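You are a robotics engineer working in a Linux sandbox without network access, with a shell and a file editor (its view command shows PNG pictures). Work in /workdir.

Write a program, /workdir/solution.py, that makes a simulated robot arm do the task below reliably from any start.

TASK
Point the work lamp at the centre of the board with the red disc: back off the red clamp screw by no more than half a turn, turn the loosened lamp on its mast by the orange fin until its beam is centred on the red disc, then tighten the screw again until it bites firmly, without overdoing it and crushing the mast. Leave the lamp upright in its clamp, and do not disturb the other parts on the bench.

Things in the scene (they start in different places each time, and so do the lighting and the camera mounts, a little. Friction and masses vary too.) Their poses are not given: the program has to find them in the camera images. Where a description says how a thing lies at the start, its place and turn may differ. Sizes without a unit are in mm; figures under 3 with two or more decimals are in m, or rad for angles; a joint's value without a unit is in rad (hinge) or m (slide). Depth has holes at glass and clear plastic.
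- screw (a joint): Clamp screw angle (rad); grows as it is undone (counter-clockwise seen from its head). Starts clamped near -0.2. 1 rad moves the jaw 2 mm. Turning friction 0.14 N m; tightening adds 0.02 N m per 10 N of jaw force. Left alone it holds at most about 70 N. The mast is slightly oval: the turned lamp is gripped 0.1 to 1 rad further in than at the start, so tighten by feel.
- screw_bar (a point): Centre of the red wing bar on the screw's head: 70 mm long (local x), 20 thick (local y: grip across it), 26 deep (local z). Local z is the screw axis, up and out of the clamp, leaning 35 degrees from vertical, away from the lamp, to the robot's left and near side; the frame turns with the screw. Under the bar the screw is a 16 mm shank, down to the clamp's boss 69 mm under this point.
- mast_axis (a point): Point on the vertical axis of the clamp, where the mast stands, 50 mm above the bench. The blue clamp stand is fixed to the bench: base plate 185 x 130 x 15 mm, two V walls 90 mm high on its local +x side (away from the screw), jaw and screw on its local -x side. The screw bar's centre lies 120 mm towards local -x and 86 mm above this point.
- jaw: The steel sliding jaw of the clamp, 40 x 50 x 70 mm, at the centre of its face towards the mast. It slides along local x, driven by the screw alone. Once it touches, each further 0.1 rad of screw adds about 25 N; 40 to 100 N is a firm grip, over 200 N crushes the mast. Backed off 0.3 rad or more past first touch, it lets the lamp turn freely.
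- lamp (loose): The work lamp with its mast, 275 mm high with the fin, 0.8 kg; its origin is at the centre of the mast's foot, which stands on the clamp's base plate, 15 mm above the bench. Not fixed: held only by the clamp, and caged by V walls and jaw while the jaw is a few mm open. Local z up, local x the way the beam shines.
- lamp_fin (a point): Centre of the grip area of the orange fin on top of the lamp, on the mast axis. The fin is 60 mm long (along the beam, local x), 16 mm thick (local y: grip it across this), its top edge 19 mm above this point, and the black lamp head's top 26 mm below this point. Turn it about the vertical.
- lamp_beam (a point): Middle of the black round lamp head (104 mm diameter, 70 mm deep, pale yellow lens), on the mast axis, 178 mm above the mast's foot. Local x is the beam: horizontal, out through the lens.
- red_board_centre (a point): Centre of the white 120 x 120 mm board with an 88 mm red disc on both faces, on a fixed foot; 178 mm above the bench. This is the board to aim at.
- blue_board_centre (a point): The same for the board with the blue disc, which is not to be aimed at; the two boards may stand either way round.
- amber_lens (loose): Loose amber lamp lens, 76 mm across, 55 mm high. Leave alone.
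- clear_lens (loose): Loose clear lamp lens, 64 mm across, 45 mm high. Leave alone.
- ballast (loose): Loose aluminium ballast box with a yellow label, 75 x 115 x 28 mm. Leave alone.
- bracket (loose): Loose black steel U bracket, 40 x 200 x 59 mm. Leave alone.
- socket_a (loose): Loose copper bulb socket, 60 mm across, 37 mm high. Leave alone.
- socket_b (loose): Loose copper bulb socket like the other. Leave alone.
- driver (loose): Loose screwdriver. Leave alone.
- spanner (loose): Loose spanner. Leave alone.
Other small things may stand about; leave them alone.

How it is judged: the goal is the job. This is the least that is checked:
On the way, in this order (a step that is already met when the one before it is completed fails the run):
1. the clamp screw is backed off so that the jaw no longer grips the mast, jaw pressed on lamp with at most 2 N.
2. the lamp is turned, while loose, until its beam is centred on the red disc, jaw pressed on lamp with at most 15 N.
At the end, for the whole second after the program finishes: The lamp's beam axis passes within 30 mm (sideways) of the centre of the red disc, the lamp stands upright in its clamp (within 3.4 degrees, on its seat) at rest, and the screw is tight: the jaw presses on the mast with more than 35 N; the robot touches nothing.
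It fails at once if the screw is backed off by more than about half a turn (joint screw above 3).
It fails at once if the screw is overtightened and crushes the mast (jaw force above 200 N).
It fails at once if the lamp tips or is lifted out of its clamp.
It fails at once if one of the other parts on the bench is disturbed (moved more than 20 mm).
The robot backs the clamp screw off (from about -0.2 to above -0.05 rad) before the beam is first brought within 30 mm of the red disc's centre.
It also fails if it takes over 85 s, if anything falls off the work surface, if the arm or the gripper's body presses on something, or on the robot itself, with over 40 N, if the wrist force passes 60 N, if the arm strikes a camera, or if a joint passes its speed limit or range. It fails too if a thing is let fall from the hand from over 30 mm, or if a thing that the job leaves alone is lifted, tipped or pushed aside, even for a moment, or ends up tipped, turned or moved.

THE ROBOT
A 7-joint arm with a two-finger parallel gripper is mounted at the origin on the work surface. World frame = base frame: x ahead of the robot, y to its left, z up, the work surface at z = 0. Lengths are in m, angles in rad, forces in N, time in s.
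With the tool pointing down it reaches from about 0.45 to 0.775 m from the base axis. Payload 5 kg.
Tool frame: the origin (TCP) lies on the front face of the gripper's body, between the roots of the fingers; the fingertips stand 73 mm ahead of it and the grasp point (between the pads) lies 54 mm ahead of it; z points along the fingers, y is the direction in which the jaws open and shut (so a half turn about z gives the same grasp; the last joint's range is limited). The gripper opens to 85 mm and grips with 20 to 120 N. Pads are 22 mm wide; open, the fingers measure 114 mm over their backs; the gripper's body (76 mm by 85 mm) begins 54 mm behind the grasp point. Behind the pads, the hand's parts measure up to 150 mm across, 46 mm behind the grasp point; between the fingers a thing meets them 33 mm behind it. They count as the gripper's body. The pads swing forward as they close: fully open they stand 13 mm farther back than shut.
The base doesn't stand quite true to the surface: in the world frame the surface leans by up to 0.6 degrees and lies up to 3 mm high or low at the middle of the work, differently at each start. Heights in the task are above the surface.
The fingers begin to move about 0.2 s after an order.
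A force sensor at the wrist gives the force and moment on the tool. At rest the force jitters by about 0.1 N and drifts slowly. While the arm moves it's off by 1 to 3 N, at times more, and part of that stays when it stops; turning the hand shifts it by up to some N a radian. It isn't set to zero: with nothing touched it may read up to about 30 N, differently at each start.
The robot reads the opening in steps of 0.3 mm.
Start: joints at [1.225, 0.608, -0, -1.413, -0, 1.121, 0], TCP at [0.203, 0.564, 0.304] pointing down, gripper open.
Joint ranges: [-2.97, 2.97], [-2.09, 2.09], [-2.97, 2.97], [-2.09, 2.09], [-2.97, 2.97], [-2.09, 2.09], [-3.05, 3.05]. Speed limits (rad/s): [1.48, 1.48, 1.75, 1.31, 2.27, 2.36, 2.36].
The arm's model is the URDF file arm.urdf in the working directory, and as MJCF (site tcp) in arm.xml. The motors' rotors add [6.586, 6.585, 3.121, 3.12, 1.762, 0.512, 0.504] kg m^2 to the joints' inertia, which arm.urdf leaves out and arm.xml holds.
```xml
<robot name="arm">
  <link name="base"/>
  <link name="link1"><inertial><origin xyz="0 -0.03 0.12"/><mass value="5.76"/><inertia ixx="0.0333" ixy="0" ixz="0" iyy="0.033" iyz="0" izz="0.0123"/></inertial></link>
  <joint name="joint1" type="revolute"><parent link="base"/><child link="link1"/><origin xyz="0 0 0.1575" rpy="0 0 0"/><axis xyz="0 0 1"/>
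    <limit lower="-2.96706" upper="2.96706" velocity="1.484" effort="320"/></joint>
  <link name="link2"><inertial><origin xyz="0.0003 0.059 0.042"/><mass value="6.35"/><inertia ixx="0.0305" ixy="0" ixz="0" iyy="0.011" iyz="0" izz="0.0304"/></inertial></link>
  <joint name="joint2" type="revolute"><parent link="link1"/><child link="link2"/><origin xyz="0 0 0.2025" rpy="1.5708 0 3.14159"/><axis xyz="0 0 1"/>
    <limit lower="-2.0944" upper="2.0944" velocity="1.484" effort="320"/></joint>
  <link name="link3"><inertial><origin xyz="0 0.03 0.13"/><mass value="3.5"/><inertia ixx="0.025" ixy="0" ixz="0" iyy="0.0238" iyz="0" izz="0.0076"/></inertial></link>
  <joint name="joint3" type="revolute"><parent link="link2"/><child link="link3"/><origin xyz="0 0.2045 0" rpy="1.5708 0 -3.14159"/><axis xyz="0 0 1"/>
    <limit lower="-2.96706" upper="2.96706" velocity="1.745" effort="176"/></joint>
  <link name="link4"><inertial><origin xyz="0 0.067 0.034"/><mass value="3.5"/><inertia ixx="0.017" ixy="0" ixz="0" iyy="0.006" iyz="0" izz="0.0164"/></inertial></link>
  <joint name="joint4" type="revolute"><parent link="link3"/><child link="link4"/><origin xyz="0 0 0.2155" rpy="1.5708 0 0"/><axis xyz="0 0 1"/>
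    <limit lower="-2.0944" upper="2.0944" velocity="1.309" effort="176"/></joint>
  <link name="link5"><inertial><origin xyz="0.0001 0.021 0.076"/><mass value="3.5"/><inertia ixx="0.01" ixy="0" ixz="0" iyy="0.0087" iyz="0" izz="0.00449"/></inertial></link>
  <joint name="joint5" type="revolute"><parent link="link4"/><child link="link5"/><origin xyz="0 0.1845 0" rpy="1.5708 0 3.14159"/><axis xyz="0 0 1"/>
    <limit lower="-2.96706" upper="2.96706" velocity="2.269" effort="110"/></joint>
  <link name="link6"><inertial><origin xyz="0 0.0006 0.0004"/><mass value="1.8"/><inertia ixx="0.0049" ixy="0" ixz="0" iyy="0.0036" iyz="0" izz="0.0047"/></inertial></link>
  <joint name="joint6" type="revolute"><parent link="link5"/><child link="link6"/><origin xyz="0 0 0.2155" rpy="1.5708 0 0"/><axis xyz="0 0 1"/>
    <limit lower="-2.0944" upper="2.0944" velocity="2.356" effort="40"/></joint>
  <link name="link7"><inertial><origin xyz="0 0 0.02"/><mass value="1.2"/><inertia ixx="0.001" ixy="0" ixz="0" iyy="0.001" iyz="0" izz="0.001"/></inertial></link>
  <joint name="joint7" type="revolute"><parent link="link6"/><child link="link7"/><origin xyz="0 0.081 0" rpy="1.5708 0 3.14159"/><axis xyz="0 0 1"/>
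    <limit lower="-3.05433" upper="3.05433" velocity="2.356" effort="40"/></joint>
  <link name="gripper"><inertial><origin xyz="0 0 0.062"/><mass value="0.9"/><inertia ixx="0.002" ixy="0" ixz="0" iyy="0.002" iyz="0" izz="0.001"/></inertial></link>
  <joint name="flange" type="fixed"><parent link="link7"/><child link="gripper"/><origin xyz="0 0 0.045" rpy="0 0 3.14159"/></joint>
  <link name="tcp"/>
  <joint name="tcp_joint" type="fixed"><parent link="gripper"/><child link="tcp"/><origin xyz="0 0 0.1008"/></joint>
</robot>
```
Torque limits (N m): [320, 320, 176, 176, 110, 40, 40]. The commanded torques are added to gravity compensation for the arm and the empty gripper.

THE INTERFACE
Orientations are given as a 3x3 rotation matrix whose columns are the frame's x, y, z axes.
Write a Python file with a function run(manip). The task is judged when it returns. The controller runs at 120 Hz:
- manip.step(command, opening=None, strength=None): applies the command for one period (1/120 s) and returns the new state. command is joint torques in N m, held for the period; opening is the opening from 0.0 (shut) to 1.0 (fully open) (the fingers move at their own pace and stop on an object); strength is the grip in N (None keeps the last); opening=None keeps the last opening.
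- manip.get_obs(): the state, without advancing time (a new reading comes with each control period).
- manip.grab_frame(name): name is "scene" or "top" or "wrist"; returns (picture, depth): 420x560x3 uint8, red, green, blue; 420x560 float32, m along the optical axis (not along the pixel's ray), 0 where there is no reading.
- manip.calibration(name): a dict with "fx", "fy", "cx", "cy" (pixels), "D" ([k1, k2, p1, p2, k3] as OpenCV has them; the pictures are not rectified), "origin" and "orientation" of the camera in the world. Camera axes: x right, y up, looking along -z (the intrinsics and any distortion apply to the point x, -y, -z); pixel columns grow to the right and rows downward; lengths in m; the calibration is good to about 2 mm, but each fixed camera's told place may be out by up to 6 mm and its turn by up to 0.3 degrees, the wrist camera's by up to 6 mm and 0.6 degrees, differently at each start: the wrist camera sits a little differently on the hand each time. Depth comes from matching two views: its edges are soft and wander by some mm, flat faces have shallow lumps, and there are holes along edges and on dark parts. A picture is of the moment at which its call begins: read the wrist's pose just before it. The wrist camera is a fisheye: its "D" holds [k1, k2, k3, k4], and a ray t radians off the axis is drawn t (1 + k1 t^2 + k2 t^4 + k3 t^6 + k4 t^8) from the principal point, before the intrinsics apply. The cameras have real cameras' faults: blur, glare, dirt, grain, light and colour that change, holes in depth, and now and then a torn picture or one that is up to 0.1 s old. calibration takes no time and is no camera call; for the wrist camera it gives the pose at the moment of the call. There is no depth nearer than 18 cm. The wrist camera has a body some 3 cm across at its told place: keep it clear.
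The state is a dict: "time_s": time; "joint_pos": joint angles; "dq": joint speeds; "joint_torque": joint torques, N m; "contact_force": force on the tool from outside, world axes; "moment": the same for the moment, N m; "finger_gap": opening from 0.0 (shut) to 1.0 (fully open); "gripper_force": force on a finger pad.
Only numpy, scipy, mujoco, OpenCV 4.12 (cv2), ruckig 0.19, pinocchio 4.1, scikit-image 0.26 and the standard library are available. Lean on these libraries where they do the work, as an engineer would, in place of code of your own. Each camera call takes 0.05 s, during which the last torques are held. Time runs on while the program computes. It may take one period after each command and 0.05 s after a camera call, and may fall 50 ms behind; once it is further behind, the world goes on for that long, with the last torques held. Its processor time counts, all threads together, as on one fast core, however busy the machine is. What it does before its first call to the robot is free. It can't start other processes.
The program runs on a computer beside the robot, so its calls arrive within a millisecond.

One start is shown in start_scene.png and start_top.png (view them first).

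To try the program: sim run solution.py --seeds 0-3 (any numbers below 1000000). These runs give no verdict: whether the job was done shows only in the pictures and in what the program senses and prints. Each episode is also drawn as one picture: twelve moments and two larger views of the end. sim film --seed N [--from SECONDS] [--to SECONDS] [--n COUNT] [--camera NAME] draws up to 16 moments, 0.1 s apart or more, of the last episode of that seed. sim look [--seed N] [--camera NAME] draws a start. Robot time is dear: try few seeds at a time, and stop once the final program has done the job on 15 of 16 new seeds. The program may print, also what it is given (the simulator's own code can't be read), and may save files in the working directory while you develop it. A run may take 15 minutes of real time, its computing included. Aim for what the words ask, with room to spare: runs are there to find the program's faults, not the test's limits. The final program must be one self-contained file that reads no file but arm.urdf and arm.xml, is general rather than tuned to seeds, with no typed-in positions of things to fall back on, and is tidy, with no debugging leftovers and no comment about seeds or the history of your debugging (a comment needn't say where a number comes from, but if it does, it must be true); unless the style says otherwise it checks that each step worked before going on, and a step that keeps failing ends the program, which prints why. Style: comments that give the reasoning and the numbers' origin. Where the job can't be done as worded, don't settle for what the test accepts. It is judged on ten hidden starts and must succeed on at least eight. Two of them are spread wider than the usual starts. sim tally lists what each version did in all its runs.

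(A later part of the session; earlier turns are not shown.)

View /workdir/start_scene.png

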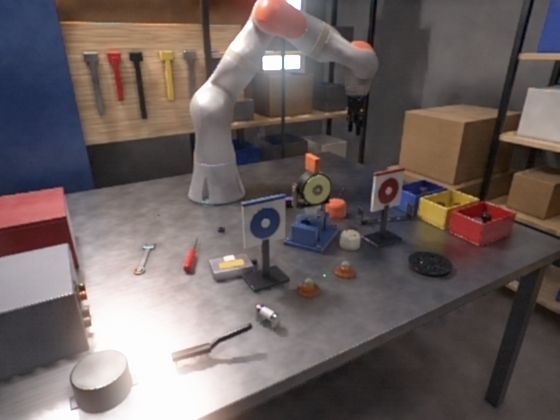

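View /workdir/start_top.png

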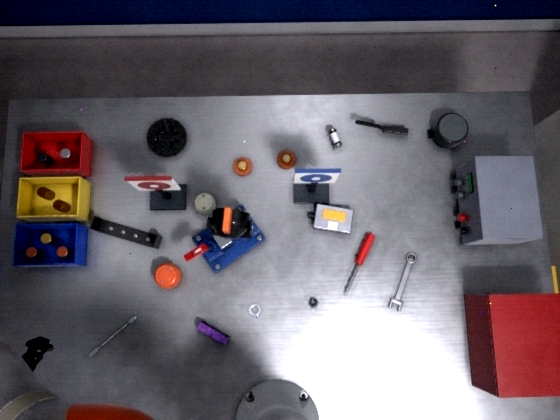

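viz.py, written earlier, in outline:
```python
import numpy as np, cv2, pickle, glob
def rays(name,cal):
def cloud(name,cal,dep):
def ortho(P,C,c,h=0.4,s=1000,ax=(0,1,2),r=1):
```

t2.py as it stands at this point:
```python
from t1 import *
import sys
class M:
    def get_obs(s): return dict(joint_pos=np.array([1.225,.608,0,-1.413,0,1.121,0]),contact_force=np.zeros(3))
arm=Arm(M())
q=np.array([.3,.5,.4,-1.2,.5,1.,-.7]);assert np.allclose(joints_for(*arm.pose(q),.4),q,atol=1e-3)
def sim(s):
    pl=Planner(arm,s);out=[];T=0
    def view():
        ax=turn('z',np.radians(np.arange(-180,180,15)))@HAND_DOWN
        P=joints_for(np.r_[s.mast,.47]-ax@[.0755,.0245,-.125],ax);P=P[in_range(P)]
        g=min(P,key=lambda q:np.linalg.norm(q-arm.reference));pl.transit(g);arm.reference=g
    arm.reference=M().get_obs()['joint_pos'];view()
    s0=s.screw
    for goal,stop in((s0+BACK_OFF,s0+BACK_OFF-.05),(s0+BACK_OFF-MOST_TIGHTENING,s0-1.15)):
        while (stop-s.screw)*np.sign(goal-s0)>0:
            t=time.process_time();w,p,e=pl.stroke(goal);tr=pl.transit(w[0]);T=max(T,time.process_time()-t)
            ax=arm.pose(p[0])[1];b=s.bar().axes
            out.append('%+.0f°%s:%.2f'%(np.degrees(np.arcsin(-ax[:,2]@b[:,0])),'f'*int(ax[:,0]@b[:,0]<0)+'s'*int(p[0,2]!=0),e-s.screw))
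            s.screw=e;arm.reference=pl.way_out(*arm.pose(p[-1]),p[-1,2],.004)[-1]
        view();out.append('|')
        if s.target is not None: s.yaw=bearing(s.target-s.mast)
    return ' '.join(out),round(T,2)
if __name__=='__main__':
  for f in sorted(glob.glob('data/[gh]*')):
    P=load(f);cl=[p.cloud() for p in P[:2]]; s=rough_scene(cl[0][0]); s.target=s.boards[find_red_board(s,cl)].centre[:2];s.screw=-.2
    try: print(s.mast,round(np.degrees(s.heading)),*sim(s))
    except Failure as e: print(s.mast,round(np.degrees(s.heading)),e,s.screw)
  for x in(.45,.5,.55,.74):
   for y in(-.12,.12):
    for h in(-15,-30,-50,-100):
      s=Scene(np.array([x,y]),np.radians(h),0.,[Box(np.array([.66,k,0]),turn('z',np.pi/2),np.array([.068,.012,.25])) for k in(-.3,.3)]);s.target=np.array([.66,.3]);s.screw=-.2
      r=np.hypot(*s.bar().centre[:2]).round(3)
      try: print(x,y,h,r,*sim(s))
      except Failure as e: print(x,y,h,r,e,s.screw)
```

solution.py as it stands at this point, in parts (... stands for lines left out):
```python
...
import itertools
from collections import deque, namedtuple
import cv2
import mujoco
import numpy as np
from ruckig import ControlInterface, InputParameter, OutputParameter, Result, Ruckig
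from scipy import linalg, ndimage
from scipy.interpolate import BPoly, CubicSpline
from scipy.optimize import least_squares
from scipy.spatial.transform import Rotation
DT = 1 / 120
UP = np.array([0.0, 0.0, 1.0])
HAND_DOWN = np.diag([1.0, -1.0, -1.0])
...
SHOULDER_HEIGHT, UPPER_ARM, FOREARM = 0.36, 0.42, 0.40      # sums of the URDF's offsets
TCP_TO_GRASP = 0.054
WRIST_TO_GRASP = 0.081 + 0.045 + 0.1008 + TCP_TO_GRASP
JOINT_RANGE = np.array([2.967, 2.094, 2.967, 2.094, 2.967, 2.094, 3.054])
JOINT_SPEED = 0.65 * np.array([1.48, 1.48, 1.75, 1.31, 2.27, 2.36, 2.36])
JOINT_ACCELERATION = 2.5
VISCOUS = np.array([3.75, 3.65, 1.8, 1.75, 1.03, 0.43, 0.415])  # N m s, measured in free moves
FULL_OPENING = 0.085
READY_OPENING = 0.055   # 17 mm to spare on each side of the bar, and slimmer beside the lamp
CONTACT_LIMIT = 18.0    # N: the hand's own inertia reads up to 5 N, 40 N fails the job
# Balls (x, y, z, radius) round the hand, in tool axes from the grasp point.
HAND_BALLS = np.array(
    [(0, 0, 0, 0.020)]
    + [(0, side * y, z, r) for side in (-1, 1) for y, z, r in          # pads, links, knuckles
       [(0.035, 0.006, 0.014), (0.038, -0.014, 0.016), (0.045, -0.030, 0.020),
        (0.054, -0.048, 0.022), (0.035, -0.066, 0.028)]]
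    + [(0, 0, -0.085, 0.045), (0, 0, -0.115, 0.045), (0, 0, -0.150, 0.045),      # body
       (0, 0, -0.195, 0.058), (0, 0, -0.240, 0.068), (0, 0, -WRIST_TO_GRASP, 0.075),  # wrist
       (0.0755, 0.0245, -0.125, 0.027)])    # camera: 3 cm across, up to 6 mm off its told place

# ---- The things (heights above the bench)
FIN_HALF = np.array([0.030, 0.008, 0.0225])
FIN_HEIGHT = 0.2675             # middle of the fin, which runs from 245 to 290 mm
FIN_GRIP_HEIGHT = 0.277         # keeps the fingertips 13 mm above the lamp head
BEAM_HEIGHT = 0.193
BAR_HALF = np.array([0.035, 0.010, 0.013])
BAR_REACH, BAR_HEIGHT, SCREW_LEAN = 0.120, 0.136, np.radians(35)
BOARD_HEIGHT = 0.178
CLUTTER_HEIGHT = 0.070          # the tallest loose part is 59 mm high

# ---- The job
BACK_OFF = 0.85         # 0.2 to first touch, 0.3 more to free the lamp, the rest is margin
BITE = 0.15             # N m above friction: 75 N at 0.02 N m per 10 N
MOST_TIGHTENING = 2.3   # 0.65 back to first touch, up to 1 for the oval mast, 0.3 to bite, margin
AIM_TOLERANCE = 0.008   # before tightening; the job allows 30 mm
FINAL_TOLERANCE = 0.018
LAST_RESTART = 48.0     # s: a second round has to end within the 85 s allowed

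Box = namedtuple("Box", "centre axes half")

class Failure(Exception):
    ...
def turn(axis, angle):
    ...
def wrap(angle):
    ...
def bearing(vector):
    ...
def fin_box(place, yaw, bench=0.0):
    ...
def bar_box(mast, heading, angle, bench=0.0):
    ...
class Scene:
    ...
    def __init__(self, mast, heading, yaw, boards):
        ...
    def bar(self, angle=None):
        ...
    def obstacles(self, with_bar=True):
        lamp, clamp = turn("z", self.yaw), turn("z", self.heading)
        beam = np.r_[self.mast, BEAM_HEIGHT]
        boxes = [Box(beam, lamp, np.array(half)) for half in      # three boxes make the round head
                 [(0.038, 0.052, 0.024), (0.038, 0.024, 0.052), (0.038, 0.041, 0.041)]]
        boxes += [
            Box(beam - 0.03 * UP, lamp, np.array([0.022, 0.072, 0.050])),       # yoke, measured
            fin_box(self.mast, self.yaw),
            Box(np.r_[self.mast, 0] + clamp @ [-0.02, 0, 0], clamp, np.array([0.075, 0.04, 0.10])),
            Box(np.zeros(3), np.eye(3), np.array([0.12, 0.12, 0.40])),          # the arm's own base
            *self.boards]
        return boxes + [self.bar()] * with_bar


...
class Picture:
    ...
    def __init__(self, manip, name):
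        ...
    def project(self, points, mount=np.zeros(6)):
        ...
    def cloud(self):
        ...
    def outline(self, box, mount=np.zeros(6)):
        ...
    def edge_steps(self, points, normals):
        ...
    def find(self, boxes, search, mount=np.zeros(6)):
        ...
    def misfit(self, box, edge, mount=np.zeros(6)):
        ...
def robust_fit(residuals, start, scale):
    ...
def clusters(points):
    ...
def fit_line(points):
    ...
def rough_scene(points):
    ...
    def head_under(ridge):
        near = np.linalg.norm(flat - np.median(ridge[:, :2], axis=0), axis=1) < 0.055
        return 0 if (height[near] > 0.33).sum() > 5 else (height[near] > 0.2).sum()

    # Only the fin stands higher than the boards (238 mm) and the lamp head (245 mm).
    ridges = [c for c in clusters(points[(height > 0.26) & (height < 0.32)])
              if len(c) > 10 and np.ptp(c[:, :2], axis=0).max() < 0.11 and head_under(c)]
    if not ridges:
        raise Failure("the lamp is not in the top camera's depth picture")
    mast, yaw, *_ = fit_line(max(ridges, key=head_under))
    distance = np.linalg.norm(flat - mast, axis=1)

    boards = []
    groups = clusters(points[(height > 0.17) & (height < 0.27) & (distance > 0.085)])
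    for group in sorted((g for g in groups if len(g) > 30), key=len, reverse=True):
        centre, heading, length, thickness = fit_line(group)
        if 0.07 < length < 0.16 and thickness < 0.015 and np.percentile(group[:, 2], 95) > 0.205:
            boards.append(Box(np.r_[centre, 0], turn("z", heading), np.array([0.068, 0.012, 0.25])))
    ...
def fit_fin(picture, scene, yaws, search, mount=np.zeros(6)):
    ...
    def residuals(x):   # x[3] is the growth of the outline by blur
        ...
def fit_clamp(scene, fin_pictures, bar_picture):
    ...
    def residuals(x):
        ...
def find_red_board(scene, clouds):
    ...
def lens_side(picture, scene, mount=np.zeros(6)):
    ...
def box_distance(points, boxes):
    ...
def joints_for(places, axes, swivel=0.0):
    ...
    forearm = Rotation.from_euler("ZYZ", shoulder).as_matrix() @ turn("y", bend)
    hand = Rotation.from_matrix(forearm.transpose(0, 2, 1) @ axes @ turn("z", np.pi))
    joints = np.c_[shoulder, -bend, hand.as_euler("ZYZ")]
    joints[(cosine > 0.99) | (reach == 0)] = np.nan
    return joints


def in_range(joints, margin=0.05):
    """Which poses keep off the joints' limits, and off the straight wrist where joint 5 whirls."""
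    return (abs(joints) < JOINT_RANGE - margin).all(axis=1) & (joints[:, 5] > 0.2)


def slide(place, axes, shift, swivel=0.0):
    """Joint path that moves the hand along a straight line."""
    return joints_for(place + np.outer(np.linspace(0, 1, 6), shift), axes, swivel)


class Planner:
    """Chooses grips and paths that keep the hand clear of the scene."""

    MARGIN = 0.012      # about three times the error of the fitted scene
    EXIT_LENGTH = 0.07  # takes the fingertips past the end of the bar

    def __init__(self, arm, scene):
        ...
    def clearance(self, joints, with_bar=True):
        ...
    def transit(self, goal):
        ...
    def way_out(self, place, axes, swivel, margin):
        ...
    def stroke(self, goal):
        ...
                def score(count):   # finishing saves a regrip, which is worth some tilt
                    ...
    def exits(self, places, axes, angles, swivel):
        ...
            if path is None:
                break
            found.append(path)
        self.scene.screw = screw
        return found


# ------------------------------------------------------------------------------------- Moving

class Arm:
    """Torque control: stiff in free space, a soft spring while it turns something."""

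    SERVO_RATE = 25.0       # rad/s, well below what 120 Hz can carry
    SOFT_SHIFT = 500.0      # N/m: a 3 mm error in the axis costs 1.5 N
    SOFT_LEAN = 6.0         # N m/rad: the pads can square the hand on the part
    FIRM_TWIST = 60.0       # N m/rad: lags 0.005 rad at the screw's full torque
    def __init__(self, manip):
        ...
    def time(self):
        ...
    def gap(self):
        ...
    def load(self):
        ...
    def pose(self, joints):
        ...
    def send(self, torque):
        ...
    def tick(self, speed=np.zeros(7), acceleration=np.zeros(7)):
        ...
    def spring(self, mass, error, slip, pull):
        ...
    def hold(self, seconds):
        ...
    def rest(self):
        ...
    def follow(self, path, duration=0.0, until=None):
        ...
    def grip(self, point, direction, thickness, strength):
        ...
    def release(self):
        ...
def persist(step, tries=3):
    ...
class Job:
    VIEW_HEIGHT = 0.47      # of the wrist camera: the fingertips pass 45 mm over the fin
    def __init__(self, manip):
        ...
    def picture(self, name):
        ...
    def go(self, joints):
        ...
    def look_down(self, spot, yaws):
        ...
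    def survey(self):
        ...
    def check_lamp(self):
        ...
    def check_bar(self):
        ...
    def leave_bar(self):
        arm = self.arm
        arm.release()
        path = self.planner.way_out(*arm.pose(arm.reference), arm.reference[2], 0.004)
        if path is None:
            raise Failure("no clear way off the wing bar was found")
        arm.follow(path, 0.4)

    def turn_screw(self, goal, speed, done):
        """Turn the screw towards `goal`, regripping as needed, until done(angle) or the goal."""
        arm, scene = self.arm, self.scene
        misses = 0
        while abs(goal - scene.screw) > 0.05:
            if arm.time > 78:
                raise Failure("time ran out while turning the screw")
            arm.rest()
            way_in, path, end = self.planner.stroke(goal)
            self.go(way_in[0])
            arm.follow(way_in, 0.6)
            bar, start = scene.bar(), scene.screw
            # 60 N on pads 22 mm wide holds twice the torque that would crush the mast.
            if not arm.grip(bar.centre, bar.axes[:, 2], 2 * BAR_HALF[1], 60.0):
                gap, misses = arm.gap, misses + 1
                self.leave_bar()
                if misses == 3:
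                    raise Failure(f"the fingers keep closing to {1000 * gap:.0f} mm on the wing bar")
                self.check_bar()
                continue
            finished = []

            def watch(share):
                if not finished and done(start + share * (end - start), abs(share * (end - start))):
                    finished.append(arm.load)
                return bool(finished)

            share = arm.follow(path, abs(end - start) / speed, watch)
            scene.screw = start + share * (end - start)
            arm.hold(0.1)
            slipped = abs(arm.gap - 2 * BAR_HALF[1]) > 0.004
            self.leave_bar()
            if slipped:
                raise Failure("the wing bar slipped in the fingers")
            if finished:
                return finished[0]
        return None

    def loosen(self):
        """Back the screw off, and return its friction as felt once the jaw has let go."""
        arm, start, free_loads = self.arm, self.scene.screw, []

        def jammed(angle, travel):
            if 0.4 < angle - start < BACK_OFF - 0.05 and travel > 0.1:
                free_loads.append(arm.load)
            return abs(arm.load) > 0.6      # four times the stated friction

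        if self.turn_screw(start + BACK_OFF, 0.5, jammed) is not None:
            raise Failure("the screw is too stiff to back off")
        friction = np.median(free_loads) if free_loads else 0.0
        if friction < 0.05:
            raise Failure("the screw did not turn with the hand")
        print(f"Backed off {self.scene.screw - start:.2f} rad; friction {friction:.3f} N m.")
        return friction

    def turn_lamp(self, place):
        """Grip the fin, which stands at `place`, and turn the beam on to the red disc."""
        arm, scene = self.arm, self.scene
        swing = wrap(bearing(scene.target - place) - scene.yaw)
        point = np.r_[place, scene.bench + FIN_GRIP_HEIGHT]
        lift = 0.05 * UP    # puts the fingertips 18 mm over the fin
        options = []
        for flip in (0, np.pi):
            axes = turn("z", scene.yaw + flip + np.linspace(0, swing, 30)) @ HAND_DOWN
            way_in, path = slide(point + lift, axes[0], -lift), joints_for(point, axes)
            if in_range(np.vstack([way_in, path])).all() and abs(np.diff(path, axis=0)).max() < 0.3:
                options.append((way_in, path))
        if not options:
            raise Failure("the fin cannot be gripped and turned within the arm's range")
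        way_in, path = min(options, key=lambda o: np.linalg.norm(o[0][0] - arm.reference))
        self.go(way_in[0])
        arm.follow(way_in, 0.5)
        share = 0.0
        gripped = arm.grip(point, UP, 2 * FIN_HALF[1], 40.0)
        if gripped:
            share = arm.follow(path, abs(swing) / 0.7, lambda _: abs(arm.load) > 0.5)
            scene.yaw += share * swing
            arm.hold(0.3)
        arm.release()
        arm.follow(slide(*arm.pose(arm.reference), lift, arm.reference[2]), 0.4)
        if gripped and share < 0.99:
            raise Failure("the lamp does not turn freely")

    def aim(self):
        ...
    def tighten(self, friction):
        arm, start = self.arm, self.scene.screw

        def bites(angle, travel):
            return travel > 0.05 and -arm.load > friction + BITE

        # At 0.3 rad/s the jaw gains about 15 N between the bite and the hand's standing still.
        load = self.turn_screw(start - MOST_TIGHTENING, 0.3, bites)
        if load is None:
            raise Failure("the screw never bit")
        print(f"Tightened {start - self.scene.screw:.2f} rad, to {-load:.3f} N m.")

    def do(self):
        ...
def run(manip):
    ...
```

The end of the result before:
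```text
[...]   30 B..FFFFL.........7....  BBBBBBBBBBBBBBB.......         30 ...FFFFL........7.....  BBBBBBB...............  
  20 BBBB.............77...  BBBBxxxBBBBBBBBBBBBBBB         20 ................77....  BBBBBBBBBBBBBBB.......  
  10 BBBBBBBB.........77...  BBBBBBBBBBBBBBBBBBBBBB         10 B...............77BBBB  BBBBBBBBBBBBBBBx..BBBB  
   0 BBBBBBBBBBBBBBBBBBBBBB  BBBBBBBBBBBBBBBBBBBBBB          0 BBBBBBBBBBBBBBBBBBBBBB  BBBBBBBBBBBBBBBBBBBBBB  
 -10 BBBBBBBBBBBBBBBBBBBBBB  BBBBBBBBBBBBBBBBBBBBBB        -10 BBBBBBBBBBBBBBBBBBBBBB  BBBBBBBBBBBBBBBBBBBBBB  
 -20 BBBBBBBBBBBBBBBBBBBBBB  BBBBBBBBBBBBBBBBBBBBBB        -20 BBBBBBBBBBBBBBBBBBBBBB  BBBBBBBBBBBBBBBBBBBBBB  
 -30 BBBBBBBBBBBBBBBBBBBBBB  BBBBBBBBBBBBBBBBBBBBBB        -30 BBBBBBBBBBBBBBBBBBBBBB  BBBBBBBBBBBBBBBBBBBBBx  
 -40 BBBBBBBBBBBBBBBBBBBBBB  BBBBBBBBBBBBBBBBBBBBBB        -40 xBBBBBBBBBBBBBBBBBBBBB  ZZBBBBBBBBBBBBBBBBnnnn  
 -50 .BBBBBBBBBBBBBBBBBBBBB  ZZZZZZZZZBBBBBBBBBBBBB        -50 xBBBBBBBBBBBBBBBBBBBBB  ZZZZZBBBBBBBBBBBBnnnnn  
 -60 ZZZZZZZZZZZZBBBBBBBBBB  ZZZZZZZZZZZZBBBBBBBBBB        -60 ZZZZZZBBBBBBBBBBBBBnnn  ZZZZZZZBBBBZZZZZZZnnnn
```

```bash
cd /workdir; cat > t3.py <<'E'
from t2 import *
import solution
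def balls(op):
    h=op/2
    return np.array([(0,s*y,z,r) for s in(-1,1) for y,z,r in [(h+.005,.007,.013),(h+.007,-.013,.014),(h+.019,-.038,.016),(h/2+.039,-.06,.016),(.056,-.082,.016),(h/2+.012,-.06,.022)]]
    +[(0, 0, -0.09, 0.044), (0, 0, -0.12, 0.042), (0, 0, -0.150, 0.042),(0, 0, -0.195, 0.056), (0, 0, -0.240, 0.066), (0, 0, -WRIST_TO_GRASP, 0.075),(0.0755, 0.0245, -0.125, 0.024)])
def chart(s):
    ang=np.arange(.7,-1.45,-.1); lines=[]
    ob=s.obstacles(False); ob[3]=ob[3]._replace(half=np.array([.02,.064,.048]));
    for i in(7,8): ob[i]=ob[i]._replace(half=np.array([.063,.008,.245]))
    for name,flips,shifts,mg in(('side',(0,np.pi),(0,),.01),('shift',(0,np.pi),(0,-.018,.018),.01),('end',(np.pi/2,-np.pi/2),(0,),.01)):
        B=balls(.085 if name=='end' else .045); best=np.full(len(ang),99); cl=np.zeros(len(ang))
        for tilt in np.radians(sorted(range(-55,50,5),key=abs)):
          for flip in flips:
           for sh in shifts:
            for sw in (0,.5,-.5):
                bar=s.bar(ang);sb=max(0, BAR_HALF[int(name=='end')] * abs(np.sin(tilt)) + BAR_HALF[2] * np.cos(tilt) - 0.022)
                axes=bar.axes@turn('x' if name=='end' else 'y',tilt)@turn('z',flip)@HAND_DOWN;pla=bar.centre-sb*axes[:,:,2]+sh*bar.axes[:,:,0];Q=joints_for(pla,axes,sw)
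                b=pla[:,None]+B[:,:3]@axes.transpose(0,2,1); G=(np.minimum(box_distance(b,ob),b[...,2]-.062)-B[:,3]).min(1)
                ok=in_range(Q,.04)&(G>mg)&(best==99); best[ok]=round(np.degrees(tilt))
        lines.append(name.ljust(6)+''.join('%4d'%x if x!=99 else '   #' for x in best))
    return lines
def show(s):
    L=chart(s)
    if '#' in L[0] or max(abs(int(x)) for x in L[0].split()[1:])>25: print(s.mast.round(2),np.degrees(s.heading).round(),np.hypot(*s.bar().centre[:2]).round(3));print('\n'.join(L))
print(' '*6+''.join('%4d'%round(a*10) for a in np.arange(.7,-1.45,-.1)))
for f in sorted(glob.glob('data/[gh]*')):
    P=load(f);cl=[p.cloud() for p in P[:2]]; s=rough_scene(cl[0][0]); s.target=s.boards[find_red_board(s,cl)].centre[:2];s.yaw=bearing(s.target-s.mast);show(s)
for x,y,h in((.5,-.1,-30),(.47,0,-45),(.55,-.1,-30),(.47,.1,-30),(.5,0,-20)):
    s=Scene(np.array([x,y]),np.radians(h),1.,[Box(np.array([.66,k,0]),turn('z',np.pi/2),np.array([.068,.012,.25])) for k in(-.3,.3)]);show(s)
E
python3 t3.py
```

```text
         7   6   5   4   3   2   1   0  -1  -2  -3  -4  -5  -6  -7  -8  -9 -10 -11 -12 -13 -14
[ 0.62 -0.01] -29.0 0.515
side    10  10  10  10  10  10  10  15  15  15  15  20  25 -30 -25 -20 -20 -15 -15 -15 -10 -10
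shift    5   5   5   5   5   5  10  10  10  10  15  15  20  25 -25 -20 -15 -15 -10 -10 -10 -10
end    -20 -15 -15   #   #   #   #   #   #   #   #   #   # -10 -10 -10 -10 -10 -10 -10 -10 -10
[0.51 0.1 ] -28.0 0.432
side    20  20  20  25  25  30  30  35  40  40 -50 -45 -40 -35 -30 -30 -25 -25 -25 -20 -20 -20
shift   15  20  20  20  20  25  25  30  40  40 -45 -40 -35 -30 -30 -25 -25 -20 -20 -20 -15 -15
end    -25 -25 -25 -20 -20 -20 -20 -20 -20 -20 -20 -20 -20 -20 -20 -20 -20 -20 -25 -25 -25 -30
[ 0.56 -0.  ] -35.0 0.468
side    15  15  15  15  20  20  20  25  25  30  35 -40 -35 -30 -30 -25 -25 -20 -20 -20 -15 -15
shift   10  10  15  15  15  15  20  20  25  25  30  35 -35 -30 -25 -20 -20 -15 -15 -15 -15 -10
end    -25 -20   #   #   #   #   #   #   #   #   #   #   # -15 -15 -15 -15 -15 -15 -15 -20 -20
[ 0.55 -0.02] -44.0 0.465
side    10  10  10  15  15  15  20  20  25  30 -35 -25 -25 -20 -15 -15 -15 -15 -10 -10 -10 -10
shift   10  10  10  10  10  15  15  20  20  25 -30 -25 -20 -15 -15 -10 -10 -10 -10 -10  -5  -5
end    -15 -15 -10 -10 -10 -10 -10 -10 -10 -10 -10 -10 -10 -10 -10 -10 -10 -10 -15 -15 -15 -15
[0.6  0.05] -76.0 0.6
side     0  -5 -10 -20 -25 -30  20  15  15  10   5   0   0   0   0   0   0   0   0   0   0   0
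shift    0   0   0   0  -5 -15  10   5   0   0   0   0   0   0   0   0   0   0   0   0   0   0
end      0   0   0   0   0   0   0   0   0   0   0   0   0   0   0  10  25  40 -45 -35 -30 -25
[0.55 0.  ] -43.0 0.469
side    10  10  10  10  15  15  15  20  25  30 -30 -25 -20 -15 -15 -15 -10 -10 -10 -10 -10 -10
shift    5   5   5  10  10  10  15  15  20  25 -25 -20 -15 -15 -10 -10 -10  -5  -5  -5  -5  -5
end    -10 -10 -10 -10 -10 -10 -10 -10 -10 -10 -10 -10 -10 -10 -10 -10 -10 -10 -10 -10 -15 -15
[ 0.49 -0.  ] -56.0 0.434
side    10  10  10  10  15  15  20 -30 -20 -15 -15 -10 -10 -10 -10 -10  -5  -5  -5  -5  -5  -5
shift    5   5   5  10  10  15  20 -25 -20 -15 -10 -10  -5  -5  -5  -5  -5  -5  -5  -5  -5  -5
end    -10   #   #   #   #   #   #   #   #   #   #   #   # -25 -10 -10 -10 -10 -10 -10 -15 -20
[ 0.5 -0.1] -30.0 0.398
side    35  35  35  40  40  40   #   #   #   #   #   #   #   #   #   #   # -55 -55 -50 -50 -45
shift   35  35  35  35  35  35  45  45  45   #   #   #   #   #   #   # -55 -55 -50 -45 -45 -45
end      #   #   #   #   #   #   #   #   #   #   #   #   #   #   # -35 -35 -35 -40   #   #   #
[0.47 0.  ] -45.0 0.394
side    25  25  30  30  35  35   #   #   # -50 -45 -40 -35 -35 -30 -30 -25 -25 -25 -25 -20 -20
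shift   20  25  25  25  30  35   #   #   # -45 -40 -35 -30 -30 -25 -25 -20 -20 -20 -20 -20 -20
end    -25 -25   #   #   #   #   #   #   #   #   #   #   # -20 -25 -25 -25 -25 -30 -30 -35   #
[ 0.55 -0.1 ] -30.0 0.448
side    25  25  25  30  30  30  30  30  35  35  35  40  40  45   # -55 -50 -45 -45 -40 -40 -35
shift   25  25  25  25  25  25  25  30  30  30  35  35  40  45 -55 -50 -45 -45 -40 -35 -35 -30
end      #   #   #   #   #   #   #   #   #   #   #   #   # -25 -25 -25 -25 -25 -25 -30 -30 -30
[0.47 0.1 ] -30.0 0.4
side    25  25  30  30  35  35   #   #   #   # -50 -45 -40 -35 -35 -30 -30 -25 -25 -25 -25 -25
shift   20  25  25  25  30  30  45  45   # -50 -45 -40 -35 -35 -30 -25 -25 -25 -20 -20 -20 -20
end      #   #   #   #   #   #   #   #   #   #   #   #   # -25 -25 -25 -25 -25 -30 -30 -35   #
[0.5 0. ] -20.0 0.389
side    40  40  40  40  40  40   #   #   #   #   #   #   #   #   #   #   # -55 -55 -50 -50 -45
shift   40  40  35  35  35  40   #   #   #   #   #   #   #   #   #   # -55 -55 -50 -45 -45 -40
end      #   #   #   #   #   #   #   #   #   #   #   #   #   #   #   # -40 -40 -40 -40   #   #
```

```bash
cd /workdir; python3 - <<'E'
s=open('solution.py').read()
def rep(a,b):
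    global s
    assert s.count(a)==1,a
    s=s.replace(a,b)
def between(a,b,new):
    global s
    i=s.index(a);j=s.index(b,i);s=s[:i]+new+s[j:]
rep("READY_OPENING = 0.055   # 17 mm to spare on each side of the bar, and slimmer beside the lamp","READY_OPENING = 0.046   # 13 mm to spare on each side of the bar, and slim beside the lamp")
between("# Balls (x","# ---- The things",'''# Balls (x, y, z, radius) round the hand at that opening, in tool axes from the grasp point.
HAND_BALLS = np.array(
    [(0, side * y, z, r) for side in (-1, 1) for y, z, r in          # pads, links, knuckles
     [(0.028, 0.007, 0.013), (0.030, -0.013, 0.014), (0.042, -0.038, 0.016),
      (0.050, -0.060, 0.016), (0.056, -0.082, 0.016), (0.023, -0.060, 0.022)]]
    + [(0, 0, -0.090, 0.044), (0, 0, -0.120, 0.043), (0, 0, -0.150, 0.043),          # body
       (0, 0, -0.195, 0.056), (0, 0, -0.240, 0.066), (0, 0, -WRIST_TO_GRASP, 0.075),  # wrist
       (0.0755, 0.0245, -0.125, 0.024)])    # camera: 3 cm across, up to 6 mm off its told place

''')
rep("CLUTTER_HEIGHT = 0.070 ","CLUTTER_HEIGHT = 0.062 ")
rep("np.array([0.022, 0.072, 0.050])","np.array([0.020, 0.064, 0.048])")
rep("np.array([0.068, 0.012, 0.25])","BOARD_HALF")
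rep("BOARD_HEIGHT = 0.178\n","BOARD_HEIGHT = 0.178\nBOARD_HALF = np.array([0.063, 0.009, 0.245])    # as an obstacle: a wall from the bench up\n")
rep("BACK_OFF = 0.85         # 0.2 to first touch, 0.3 more to free the lamp, the rest is margin\n",
"BACK_OFF = 0.85         # 0.2 to first touch, 0.3 more to free the lamp, the rest is margin\nLEAST_BACK_OFF = 0.65   # enough, if going on would take another grip\n")
rep("def in_range(joints, margin=0.05)","def in_range(joints, margin=0.04)")
rep("return (abs(joints) < JOINT_RANGE - margin).all(axis=1) & (joints[:, 5] > 0.2)","return (abs(joints) < JOINT_RANGE - margin).all(axis=-1) & (joints[..., 5] > 0.2)")
between("class Planner:","# ------------------------------------------------------------------------------------- Moving",'''def leading(flags):
    """How many flags are true before the first false one."""
    return int(np.cumprod(flags).sum())


class Planner:
    """Chooses grips and paths that keep the hand clear of the scene."""

    MARGIN = 0.010      # about three times the error of the fitted scene
    EXIT_LENGTH = 0.08  # takes the fingertips past the end of the bar
    # Any way off the bar will do that lies in the plane of the pads and draws the palm away.
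    EXITS = turn("y", np.radians([0, 35, -35, 70, -70])) @ (-EXIT_LENGTH * UP)

    def __init__(self, arm, scene):
        self.arm, self.scene = arm, scene

    def clearance(self, places, axes, with_bar=False):
        balls = places[:, None] + HAND_BALLS[:, :3] @ axes.transpose(0, 2, 1)
        gaps = np.minimum(box_distance(balls, self.scene.obstacles(with_bar)),
                          balls[..., 2] - CLUTTER_HEIGHT)
        return (gaps - HAND_BALLS[:, 3]).min(axis=1)

    def transit(self, goal):
        """A joint-space curve to `goal`, arched over the scene by leaning the shoulder back."""
        start = self.arm.reference
        lifts = [np.outer(pair, -np.eye(7)[1])
                 for pair in itertools.product((0, 0.2, 0.4, 0.7), repeat=2)]
        detours = np.random.default_rng(0).normal(0, 0.25, (150, 2, 7)) - 0.3 * np.eye(7)[1]
        for bends in (lifts, detours):
            options = []
            for bend in bends:
                controls = np.linspace(start, goal, 4)
                controls[1:3] += bend
                path = BPoly(controls[:, None], [0, 1])(np.linspace(0, 1, 50))
                if (abs(path) > JOINT_RANGE - 0.01).any():
                    continue
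                gaps = self.clearance(*map(np.array, zip(*map(self.arm.pose, path))), with_bar=True)
                if gaps.min() > min(0.025, gaps[0], gaps[-1]) - 0.002:
                    length = np.linalg.norm(np.diff(path, axis=0), axis=1).sum()
                    options.append((length + 100 * (0.04 - gaps).clip(0).mean(), path))
            if options:
                return min(options, key=lambda option: option[0])[1]
        raise Failure("no clear way for the hand was found")

    def ways_out(self, places, axes, swivel, leeway=1.0):
        """For each of a row of grips on the bar, a straight joint path off it, or None."""
        ways = [None] * len(places)
        steps = np.linspace(0, 1, 6)[:, None]
        for shift in self.EXITS:
            line = (places[:, None] + steps * (axes @ shift)[:, None]).reshape(-1, 3)
            frames = np.repeat(axes, len(steps), axis=0)
            paths = joints_for(line, frames, swivel).reshape(len(places), -1, 7)
            good = (in_range(paths, 0.04 * leeway).all(axis=1)
                    & (abs(np.diff(paths, axis=1)).max(axis=(1, 2)) < 0.3)
                    & (self.clearance(line, frames).reshape(len(places), -1).min(axis=1)
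                       > self.MARGIN * leeway))
            ways = [path if way is None and ok else way for way, path, ok in zip(ways, paths, good)]
            if all(way is not None for way in ways):
                break
        return ways

    def stroke(self, goal, enough):
        """Plan one grip on the bar that turns the screw as far as it can towards `goal`.

        In line with the leaning screw, the wrist may hit a board, or come nearer to the shoulder
        than the elbow can fold (0.41 m). The pads lie just as flat on the bar with the hand tilted
        about their normal or moved along the bar, so those freedoms are used, as little as will
        make good progress. Returns the way in, the turning path and the screw angle at its end.
        """
        start = self.scene.screw
        angles = np.linspace(start, goal, int(abs(goal - start) / 0.04) + 3)
        bar = self.scene.bar(angles)
        # Worth, in rad, of a stroke of so many points. Getting far enough saves a regrip.
        worth = np.r_[[-np.inf] * 3, abs(angles[2:] - start)]
        worth += 0.4 * (worth >= enough)
        grips = sorted(
            (1.2 * abs(tilt) + 0.2 * abs(swivel) + 0.02 * flip + 12 * abs(aside), tilt, swivel, flip, aside)
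            for tilt, swivel, flip, aside in itertools.product(
                np.radians(np.arange(-60, 50, 5)), (0, 0.5, -0.5), (0, np.pi), (0, 0.018, -0.018)))
        best_score, best = -np.inf, None
        for cost, tilt, swivel, flip, aside in grips:
            if worth[-1] - cost <= best_score:
                break
            # The hand stands back if need be, to keep the bar's corner 11 mm short of the palm.
            corner = BAR_HALF[0] * abs(np.sin(tilt)) + BAR_HALF[2] * np.cos(tilt) - aside * np.sin(tilt)
            axes = bar.axes @ turn("y", tilt) @ turn("z", flip) @ HAND_DOWN
            places = bar.centre + aside * bar.axes[:, :, 0] - max(0, corner - 0.022) * axes[:, :, 2]
            path = joints_for(places, axes, swivel)
            count = leading(in_range(path) & np.r_[True, abs(np.diff(path, axis=0)).max(axis=1) < 0.15])
            if worth[count] - cost > best_score:
                count = leading(self.clearance(places[:count], axes[:count]) > self.MARGIN)
            if worth[count] - cost > best_score:    # the stroke may have to stop anywhere
                ways = self.ways_out(places[:count], axes[:count], swivel)
                count = leading([way is not None for way in ways])
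            if worth[count] - cost > best_score:
                best_score, best = worth[count] - cost, (ways[0][::-1], path[:count], angles[count - 1])
        if best is None:
            raise Failure("the wing bar cannot be gripped and turned within the arm's range")
        return best


''')
rep("""        path = self.planner.way_out(*arm.pose(arm.reference), arm.reference[2], 0.004)
""","""        place, axes = arm.pose(arm.reference)
        # The bar has led the hand a little off the plan, so part of the margins may be used up.
        path, = self.planner.ways_out(place[None], axes[None], arm.reference[2], leeway=0.3)
""")
between("    def turn_screw(","            self.go(way_in[0])",'''    def turn_screw(self, travel, enough, speed, done):
        """Turn the screw by up to `travel`, regripping until it has gone `enough` of the way.

        Stops as soon as done(angle, turn made in this grip) and returns the load at that moment.
        """
        arm, scene = self.arm, self.scene
        first, misses = scene.screw, 0
        while abs(scene.screw - first) < enough:
            if arm.time > 78:
                raise Failure("time ran out while turning the screw")
            arm.rest()
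            way_in, path, end = self.planner.stroke(first + travel, enough - abs(scene.screw - first))
''')
rep("self.turn_screw(start + BACK_OFF, 0.5, jammed)","self.turn_screw(BACK_OFF, LEAST_BACK_OFF, 0.5, jammed)")
rep("self.turn_screw(start - MOST_TIGHTENING, 0.3, bites)","self.turn_screw(-MOST_TIGHTENING, MOST_TIGHTENING - 0.2, 0.3, bites)")
open('solution.py','w').write(s)
s=open('t2.py').read()
between("    for goal,stop","        view();out","""    for trav,en,need in((BACK_OFF,LEAST_BACK_OFF,LEAST_BACK_OFF),(-MOST_TIGHTENING,MOST_TIGHTENING-.2,None)):
        f=s.screw; need=need or f-s0+1.15
        while abs(s.screw-f)<need:
            t=time.process_time();w,p,e=pl.stroke(f+trav,en-abs(s.screw-f));tr=pl.transit(w[0]);T=max(T,time.process_time()-t)
            pp,ax=arm.pose(p[0]);b=s.bar().axes
            out.append('%+.0f°%s:%.2f'%(np.degrees(np.arcsin(-ax[:,2]@b[:,0])),'f'*int(ax[:,0]@b[:,0]<0)+'s'*int(p[0,2]!=0)+'a'*int(abs((pp-s.bar().centre)@ax[:,0])>.005),e-s.screw))
            s.screw=e;a,b=arm.pose(p[-1]);arm.reference=pl.ways_out(a[None],b[None],p[-1,2],.3)[0][-1]
""")
s=s.replace("np.array([.068,.012,.25])","BOARD_HALF").replace("(-.3,.3)","(-.42,.42)").replace("(.45,.5,.55,.74)","(.5,.55,.74)")
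open('t2.py','w').write(s)
E
python3 t2.py
```

```text
[ 0.6266 -0.0491] -75 +10°:0.85 | +20°f:-2.30 | 0.26
[ 0.6177 -0.0071] -29 +15°:0.85 | +20°:-1.13 -40°f:-1.17 | 0.17
[0.6565 0.0442] -56 +0°:0.85 | +5°f:-2.30 | 0.06
[ 0.6466 -0.0923] -87 +10°:0.85 | +35°f:-2.30 | 0.16
[0.6269 0.0157] -70 +0°:0.85 | +0°f:-2.30 | 0.06
[ 0.7053 -0.0176] -61 +0°:0.85 | +15°f:-2.30 | 0.11
[0.509  0.0988] -28 +45°fa:0.85 | +35°f:-0.74 +40°f:-0.08 +45°fa:-0.08 -50°s:-1.41 | 0.25
[ 0.6148 -0.0069] -76 +0°:0.85 | +0°f:-2.30 | 0.09
[ 0.5426 -0.0872] -58 +15°:0.85 | +10°:-0.78 -20°f:-1.52 | 0.17
[0.4972 0.0345] -61 +0°:0.85 | +0°f:-2.30 | 0.07
[0.6672 0.056 ] -83 -0°:0.85 | +30°f:-2.30 | 0.12
[ 0.5613 -0.0004] -35 +30°f:0.85 | +30°:-0.90 +35°:-0.11 -45°fa:-1.29 | 0.2
[ 0.5406 -0.0522] -72 +0°:0.85 | +0°f:-2.30 | 0.06
[ 0.4733 -0.0207] -71 +0°:0.85 | +0°f:-2.30 | 0.08
[ 0.5467 -0.0164] -44 +30°:0.85 | +25°:-0.78 -45°fa:-1.52 | 0.19
[0.6235 0.062 ] -61 +0°:0.85 | +0°f:-2.30 | 0.09
[ 0.5762 -0.0839] -72 +0°:0.85 | +0°f:-2.30 | 0.07
[0.6038 0.0537] -76 +5°a:0.22 +20°:0.07 -30°a:0.55 | +0°a:-0.23 +30°fa:-2.07 | 0.38
[ 0.4674 -0.1073] -81 +0°:0.85 | +0°f:-2.30 | 0.08
[0.5489 0.0017] -43 +30°f:0.85 | +20°:-0.74 -45°fa:-1.56 | 0.2
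[ 0.4893 -0.0002] -56 -20°:0.11 +35°f:0.74 | +20°:-0.55 -40°f:-1.75 | 0.25
[ 0.6787 -0.0014] -69 +30°f:0.81 | +30°f:-2.30 | 0.37
[ 0.5584 -0.0442] -61 +0°:0.85 | +0°f:-2.30 | 0.08
[ 0.615  -0.0433] -68 +0°:0.85 | +5°f:-2.30 | 0.1
[0.6571 0.0461] -63 +0°:0.85 | +0°f:-2.30 | 0.08
[0.6932 0.0589] -51 +15°:0.81 | +25°f:-2.30 | 0.43
0.5 -0.12 -15 0.394 the wing bar cannot be gripped and turned within the arm's range -0.47706879361914256
0.5 -0.12 -30 0.401 the wing bar cannot be gripped and turned within the arm's range -0.2076271186440678
0.5 -0.12 -50 0.424 the wing bar cannot be gripped and turned within the arm's range -0.20762711864406774
0.5 -0.12 -100 0.521 +0°:0.85 | +0°f:-2.30 | 0.02
0.5 0.12 -15 0.413 the wing bar cannot be gripped and turned within the arm's range -0.2076271186440678
0.5 0.12 -30 0.435 +45°fa:0.85 | +30°:-0.62 +35°f:-0.12 +45°fa:-0.12 -45°fa:-1.44 | 0.13
0.5 0.12 -50 0.473 +0°:0.85 | +0°f:-2.30 | 0.02
0.5 0.12 -100 0.573 -0°:0.85 | +0°f:-2.30 | 0.02
0.55 -0.12 -15 0.443 the wing bar cannot be gripped and turned within the arm's range -1.123728813559322
0.55 -0.12 -30 0.45 the wing bar cannot be gripped and turned within the arm's range -0.6284147557328015
0.55 -0.12 -50 0.474 +30°f:0.85 | +25°:-0.82 +35°:-0.23 -35°f:-1.25 | 0.12
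0.55 -0.12 -100 0.571 +0°:0.85 | +0°f:-2.30 | 0.02
0.55 0.12 -15 0.46 +30°f:0.85 | +35°f:-1.01 +40°:-0.11 -55°:-1.17 | 0.13
0.55 0.12 -30 0.481 +20°:0.85 | +20°:-0.82 -35°f:-1.48 | 0.14
0.55 0.12 -50 0.518 +0°:0.85 | +0°f:-2.30 | 0.02
0.55 0.12 -100 0.619 -0°:0.85 | +20°f:-2.30 | 0.07
0.74 -0.12 -15 0.63 +0°s:0.85 | +0°fs:-2.30 | 0.02
0.74 -0.12 -30 0.639 +0°:0.85 | +0°f:-2.30 | 0.02
0.74 -0.12 -50 0.663 +0°:0.85 | +0°f:-2.30 | 0.02
0.74 -0.12 -100 0.761 +5°:0.85 | -0°f:-2.30 | 0.06
0.74 0.12 -15 0.642 +0°:0.85 | +0°f:-2.30 | 0.02
0.74 0.12 -30 0.661 +0°:0.85 | +0°f:-2.30 | 0.02
0.74 0.12 -50 0.696 +0°:0.85 | +10°f:-2.30 | 0.05
0.74 0.12 -100 0.797 the wing bar cannot be gripped and turned within the arm's range 0.09565217391304343
```

```bash
cd /workdir; cat > tail.py <<'E'


import pickle as _pk
_LOG=[];_PICS=[];_J=[]
_send=Arm.send
def _s(self,t):
    _send(self,t); _LOG.append((self.state,self.reference.copy(),self.axis,self.loads[-1],t))
Arm.send=_s
class _M:
    def __init__(s,m): s.m=m; s.step=m.step; s.get_obs=m.get_obs
    def calibration(s,n):
        c=s.m.calibration(n); _PICS.append((n,c,[])); return c
    def grab_frame(s,n):
        f=s.m.grab_frame(n); _PICS[-1][2].append(f); return f
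_st=Planner.stroke
def _stroke(self,g,e):
    r=_st(self,g,e); p,ax=self.arm.pose(r[1][0]); b=self.scene.bar()
    print('  t=%.1f stroke tilt %.0f flip %d sw %.1f from %.2f to %.2f'%(self.arm.time,np.degrees(np.arcsin(-ax[:,2]@b.axes[:,0])),ax[:,0]@b.axes[:,0]<0,r[1][0,2],self.scene.screw,r[2])); return r
Planner.stroke=_stroke
_sv=Job.survey
def _survey(self):
    _sv(self); s=self.scene; _J.append(self)
    print('  t=%.1f'%self.arm.time,s.mast.round(4),np.degrees([s.heading,s.screw,s.yaw]).round(1),round(s.bench,4),(self.mount*1e3).round(1),s.target.round(3))
Job.survey=_survey
_run=run
def run(m):
    try: _run(_M(m))
    finally:
        s=_J[0].scene if _J else None
        name='r%d_%d'%(s.mast[0]*1e3,s.mast[1]*1e3) if s else 'rfail%d'%len(_LOG); print('  log',name)
        _pk.dump(dict(log=_LOG,fr=[p for p in _PICS if p[2]],scene={k:(v if k!='boards' else [tuple(b) for b in v]) for k,v in vars(s).items()} if s else None,mount=_J[0].mount if s else None),open('/workdir/data/%s.pkl'%name,'wb'))
E
cat > an3.py <<'E'
import sys
from t2 import *
from viz import plot
pl=[]
for n in sys.argv[1:]:
    d=pickle.load(open(f'data/{n}.pkl','rb'));L=d['log']
    idx=[i for i,l in enumerate(L) if l[2] is not None];rows=[]
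    for i in idx:
        o,ref,(pt,ax),load,t=L[i]
        p,R=arm.pose(o['joint_pos']);pr,Rr=arm.pose(ref)
        if L[i-1][2] is None:
            F0=np.mean([l[0]['contact_force'] for l in L[i-10:i]],0);M0=np.mean([l[0]['moment'] for l in L[i-10:i]],0)-np.cross(1.108*R[:,2],-UP)
        F=o['contact_force']-F0;Mo=o['moment']-M0-np.cross(1.108*R[:,2],-UP)+np.cross(p-.2*R[:,2]-pt,F)
        rows.append(np.r_[load,-Mo@ax,F,R.T@(p-pr)*1e3,np.degrees(R.T@Rotation.from_matrix(R@Rr.T).as_rotvec()),o['finger_gap']*85,o['gripper_force'],o['joint_pos'][3]])
    r=np.array(rows);sm=lambda x:ndimage.uniform_filter1d(x,24,axis=0)
    pl.append(plot([(n+' load spring(r) sensor(g)',sm(r[:,:2])),('F',r[:,2:5]),('dp mm tool',r[:,5:8]),('dR deg',r[:,8:11]),('gap,gripF',r[:,11:13]),('q4',r[:,13])],w=1800//max(2,len(sys.argv)-1)))
cv2.imwrite('m2.png',np.hstack(pl))
E
cat solution.py tail.py > dev.py; sim run dev.py --seeds 4
```

```text
seed 4: stopped at 0.00 s: the program stopped with an error, or used up its computing time (0.0 s)
  peaks (forces smoothed over 0.04 s; joint_speed as a share of its limit): {'wrist_N': 0.0, 'joint_speed': 0.0}
  printed:
    Traceback (most recent call last):
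      File "/workdir/dev.py", line 911, in run
        try: _run(_M(m))
             ~~~~^^^^^^^
      File "/workdir/dev.py", line 881, in run
        job.do()
        ~~~~~~^^
      File "/workdir/dev.py", line 862, in do
        persist(self.survey)
        ~~~~~~~^^^^^^^^^^^^^
      File "/workdir/dev.py", line 660, in persist
        return step()
      File "/workdir/dev.py", line 906, in _survey
        _sv(self); s=self.scene; _J.append(self)
        ~~~^^^^^^
      File "/workdir/dev.py", line 699, in survey
        top, side = self.picture("top"), self.picture("scene")
                    ~~~~~~~~~~~~^^^^^^^
      File "/workdir/dev.py", line 679, in picture
        self.arm.rest()
        ~~~~~~~~~~~~~^^
      File "/workdir/dev.py", line 588, in rest
        self.hold(0.15)
        ~~~~~~~~~^^^^^^
      File "/workdir/dev.py", line 584, in hold
        self.tick()
        ~~~~~~~~~^^
      File "/workdir/dev.py", line 561, in tick
        mujoco.mj_fullM(model, mass, data.qM)
        ~~~~~~~~~~~~~~~^^^^^^^^^^^^^^^^^^^^^^
    TypeError: mj_fullM(): incompatible function arguments. The following argument types are supported:
        1. (m: mujoco._structs.MjModel, d: mujoco._structs.MjData, dst: typing.Annotated[numpy.typing.NDArray[numpy.float64], "[m, n]", "flags.writeable", "flags.c_contiguous"]) -> None
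    
    Invoked with: <mujoco._structs.MjModel object at 0x7f969a76de30>, array([[0., 0., 0., 0., 0., 0., 0.],
           [0., 0., 0., 0., 0., 0., 0.],
           [0., 0., 0., 0., 0., 0., 0.],
           [0., 0., 0., 0., 0., 0., 0.],
           [0., 0., 0., 0., 0., 0., 0.],
           [0., 0., 0., 0., 0., 0., 0.],
           [0., 0., 0., 0., 0., 0., 0.]]), array([ 9.33005587e+00,  1.01813223e+01,  1.26089157e-02,  4.17077295e+00,
            4.96095586e-02,  1.56228187e+00,  4.17554216e+00, -4.21216748e-03,
           -1.13309229e+00,  1.16744285e-02,  1.80920864e+00, -1.88560943e-02,
            1.29230327e-01,  2.36384192e-02,  1.52187978e-01,  5.63751448e-01,
           -3.43664724e-07, -1.02485530e-01,  2.20773422e-06,  1.95988673e-03,
            2.91435771e-06,  5.06000000e-01, -7.34641021e-09,  8.70289113e-04,
           -3.77082408e-08, -1.64228280e-03,  6.47187043e-08, -1.99999908e-03])
      log rfail0
1 run
```

```bash
cd /workdir; sed -i 's/mj_fullM(model, mass, data.qM)/mj_fullM(model, data, mass)/' solution.py; wc -l solution.py; cat solution.py tail.py > dev.py; sim run dev.py --seeds 4
```

```text
884 solution.py
seed 4: ran (43.72 s, 0.51 s of it while the program computed)
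  peaks (forces smoothed over 0.04 s; joint_speed as a share of its limit): {'wrist_N': 4.76, 'joint_speed': 0.65}
  printed:
      t=7.8 [ 0.7117 -0.0156] [-60.2  -8.3 -12.4] -0.002 [-0.3  2.9 -5.6  1.  -0.5  0.1] [0.631 0.301]
      t=8.4 stroke tilt 0 flip 0 sw 0.0 from -0.15 to 0.70
    Backed off 0.85 rad; friction 0.160 N m.
    Lamp turned; the beam misses the disc's centre by 0.9 mm.
      t=29.1 stroke tilt 15 flip 1 sw 0.0 from 0.70 to -1.60
    Tightened 1.73 rad, to 0.312 N m.
    Done at 42.0 s: the beam misses by 16.8 mm, the lamp leans 0.2 degrees.
      log r711_-15
seed 4 drawn, picture: /workdir/pics/film_31_4.png
1 run
```

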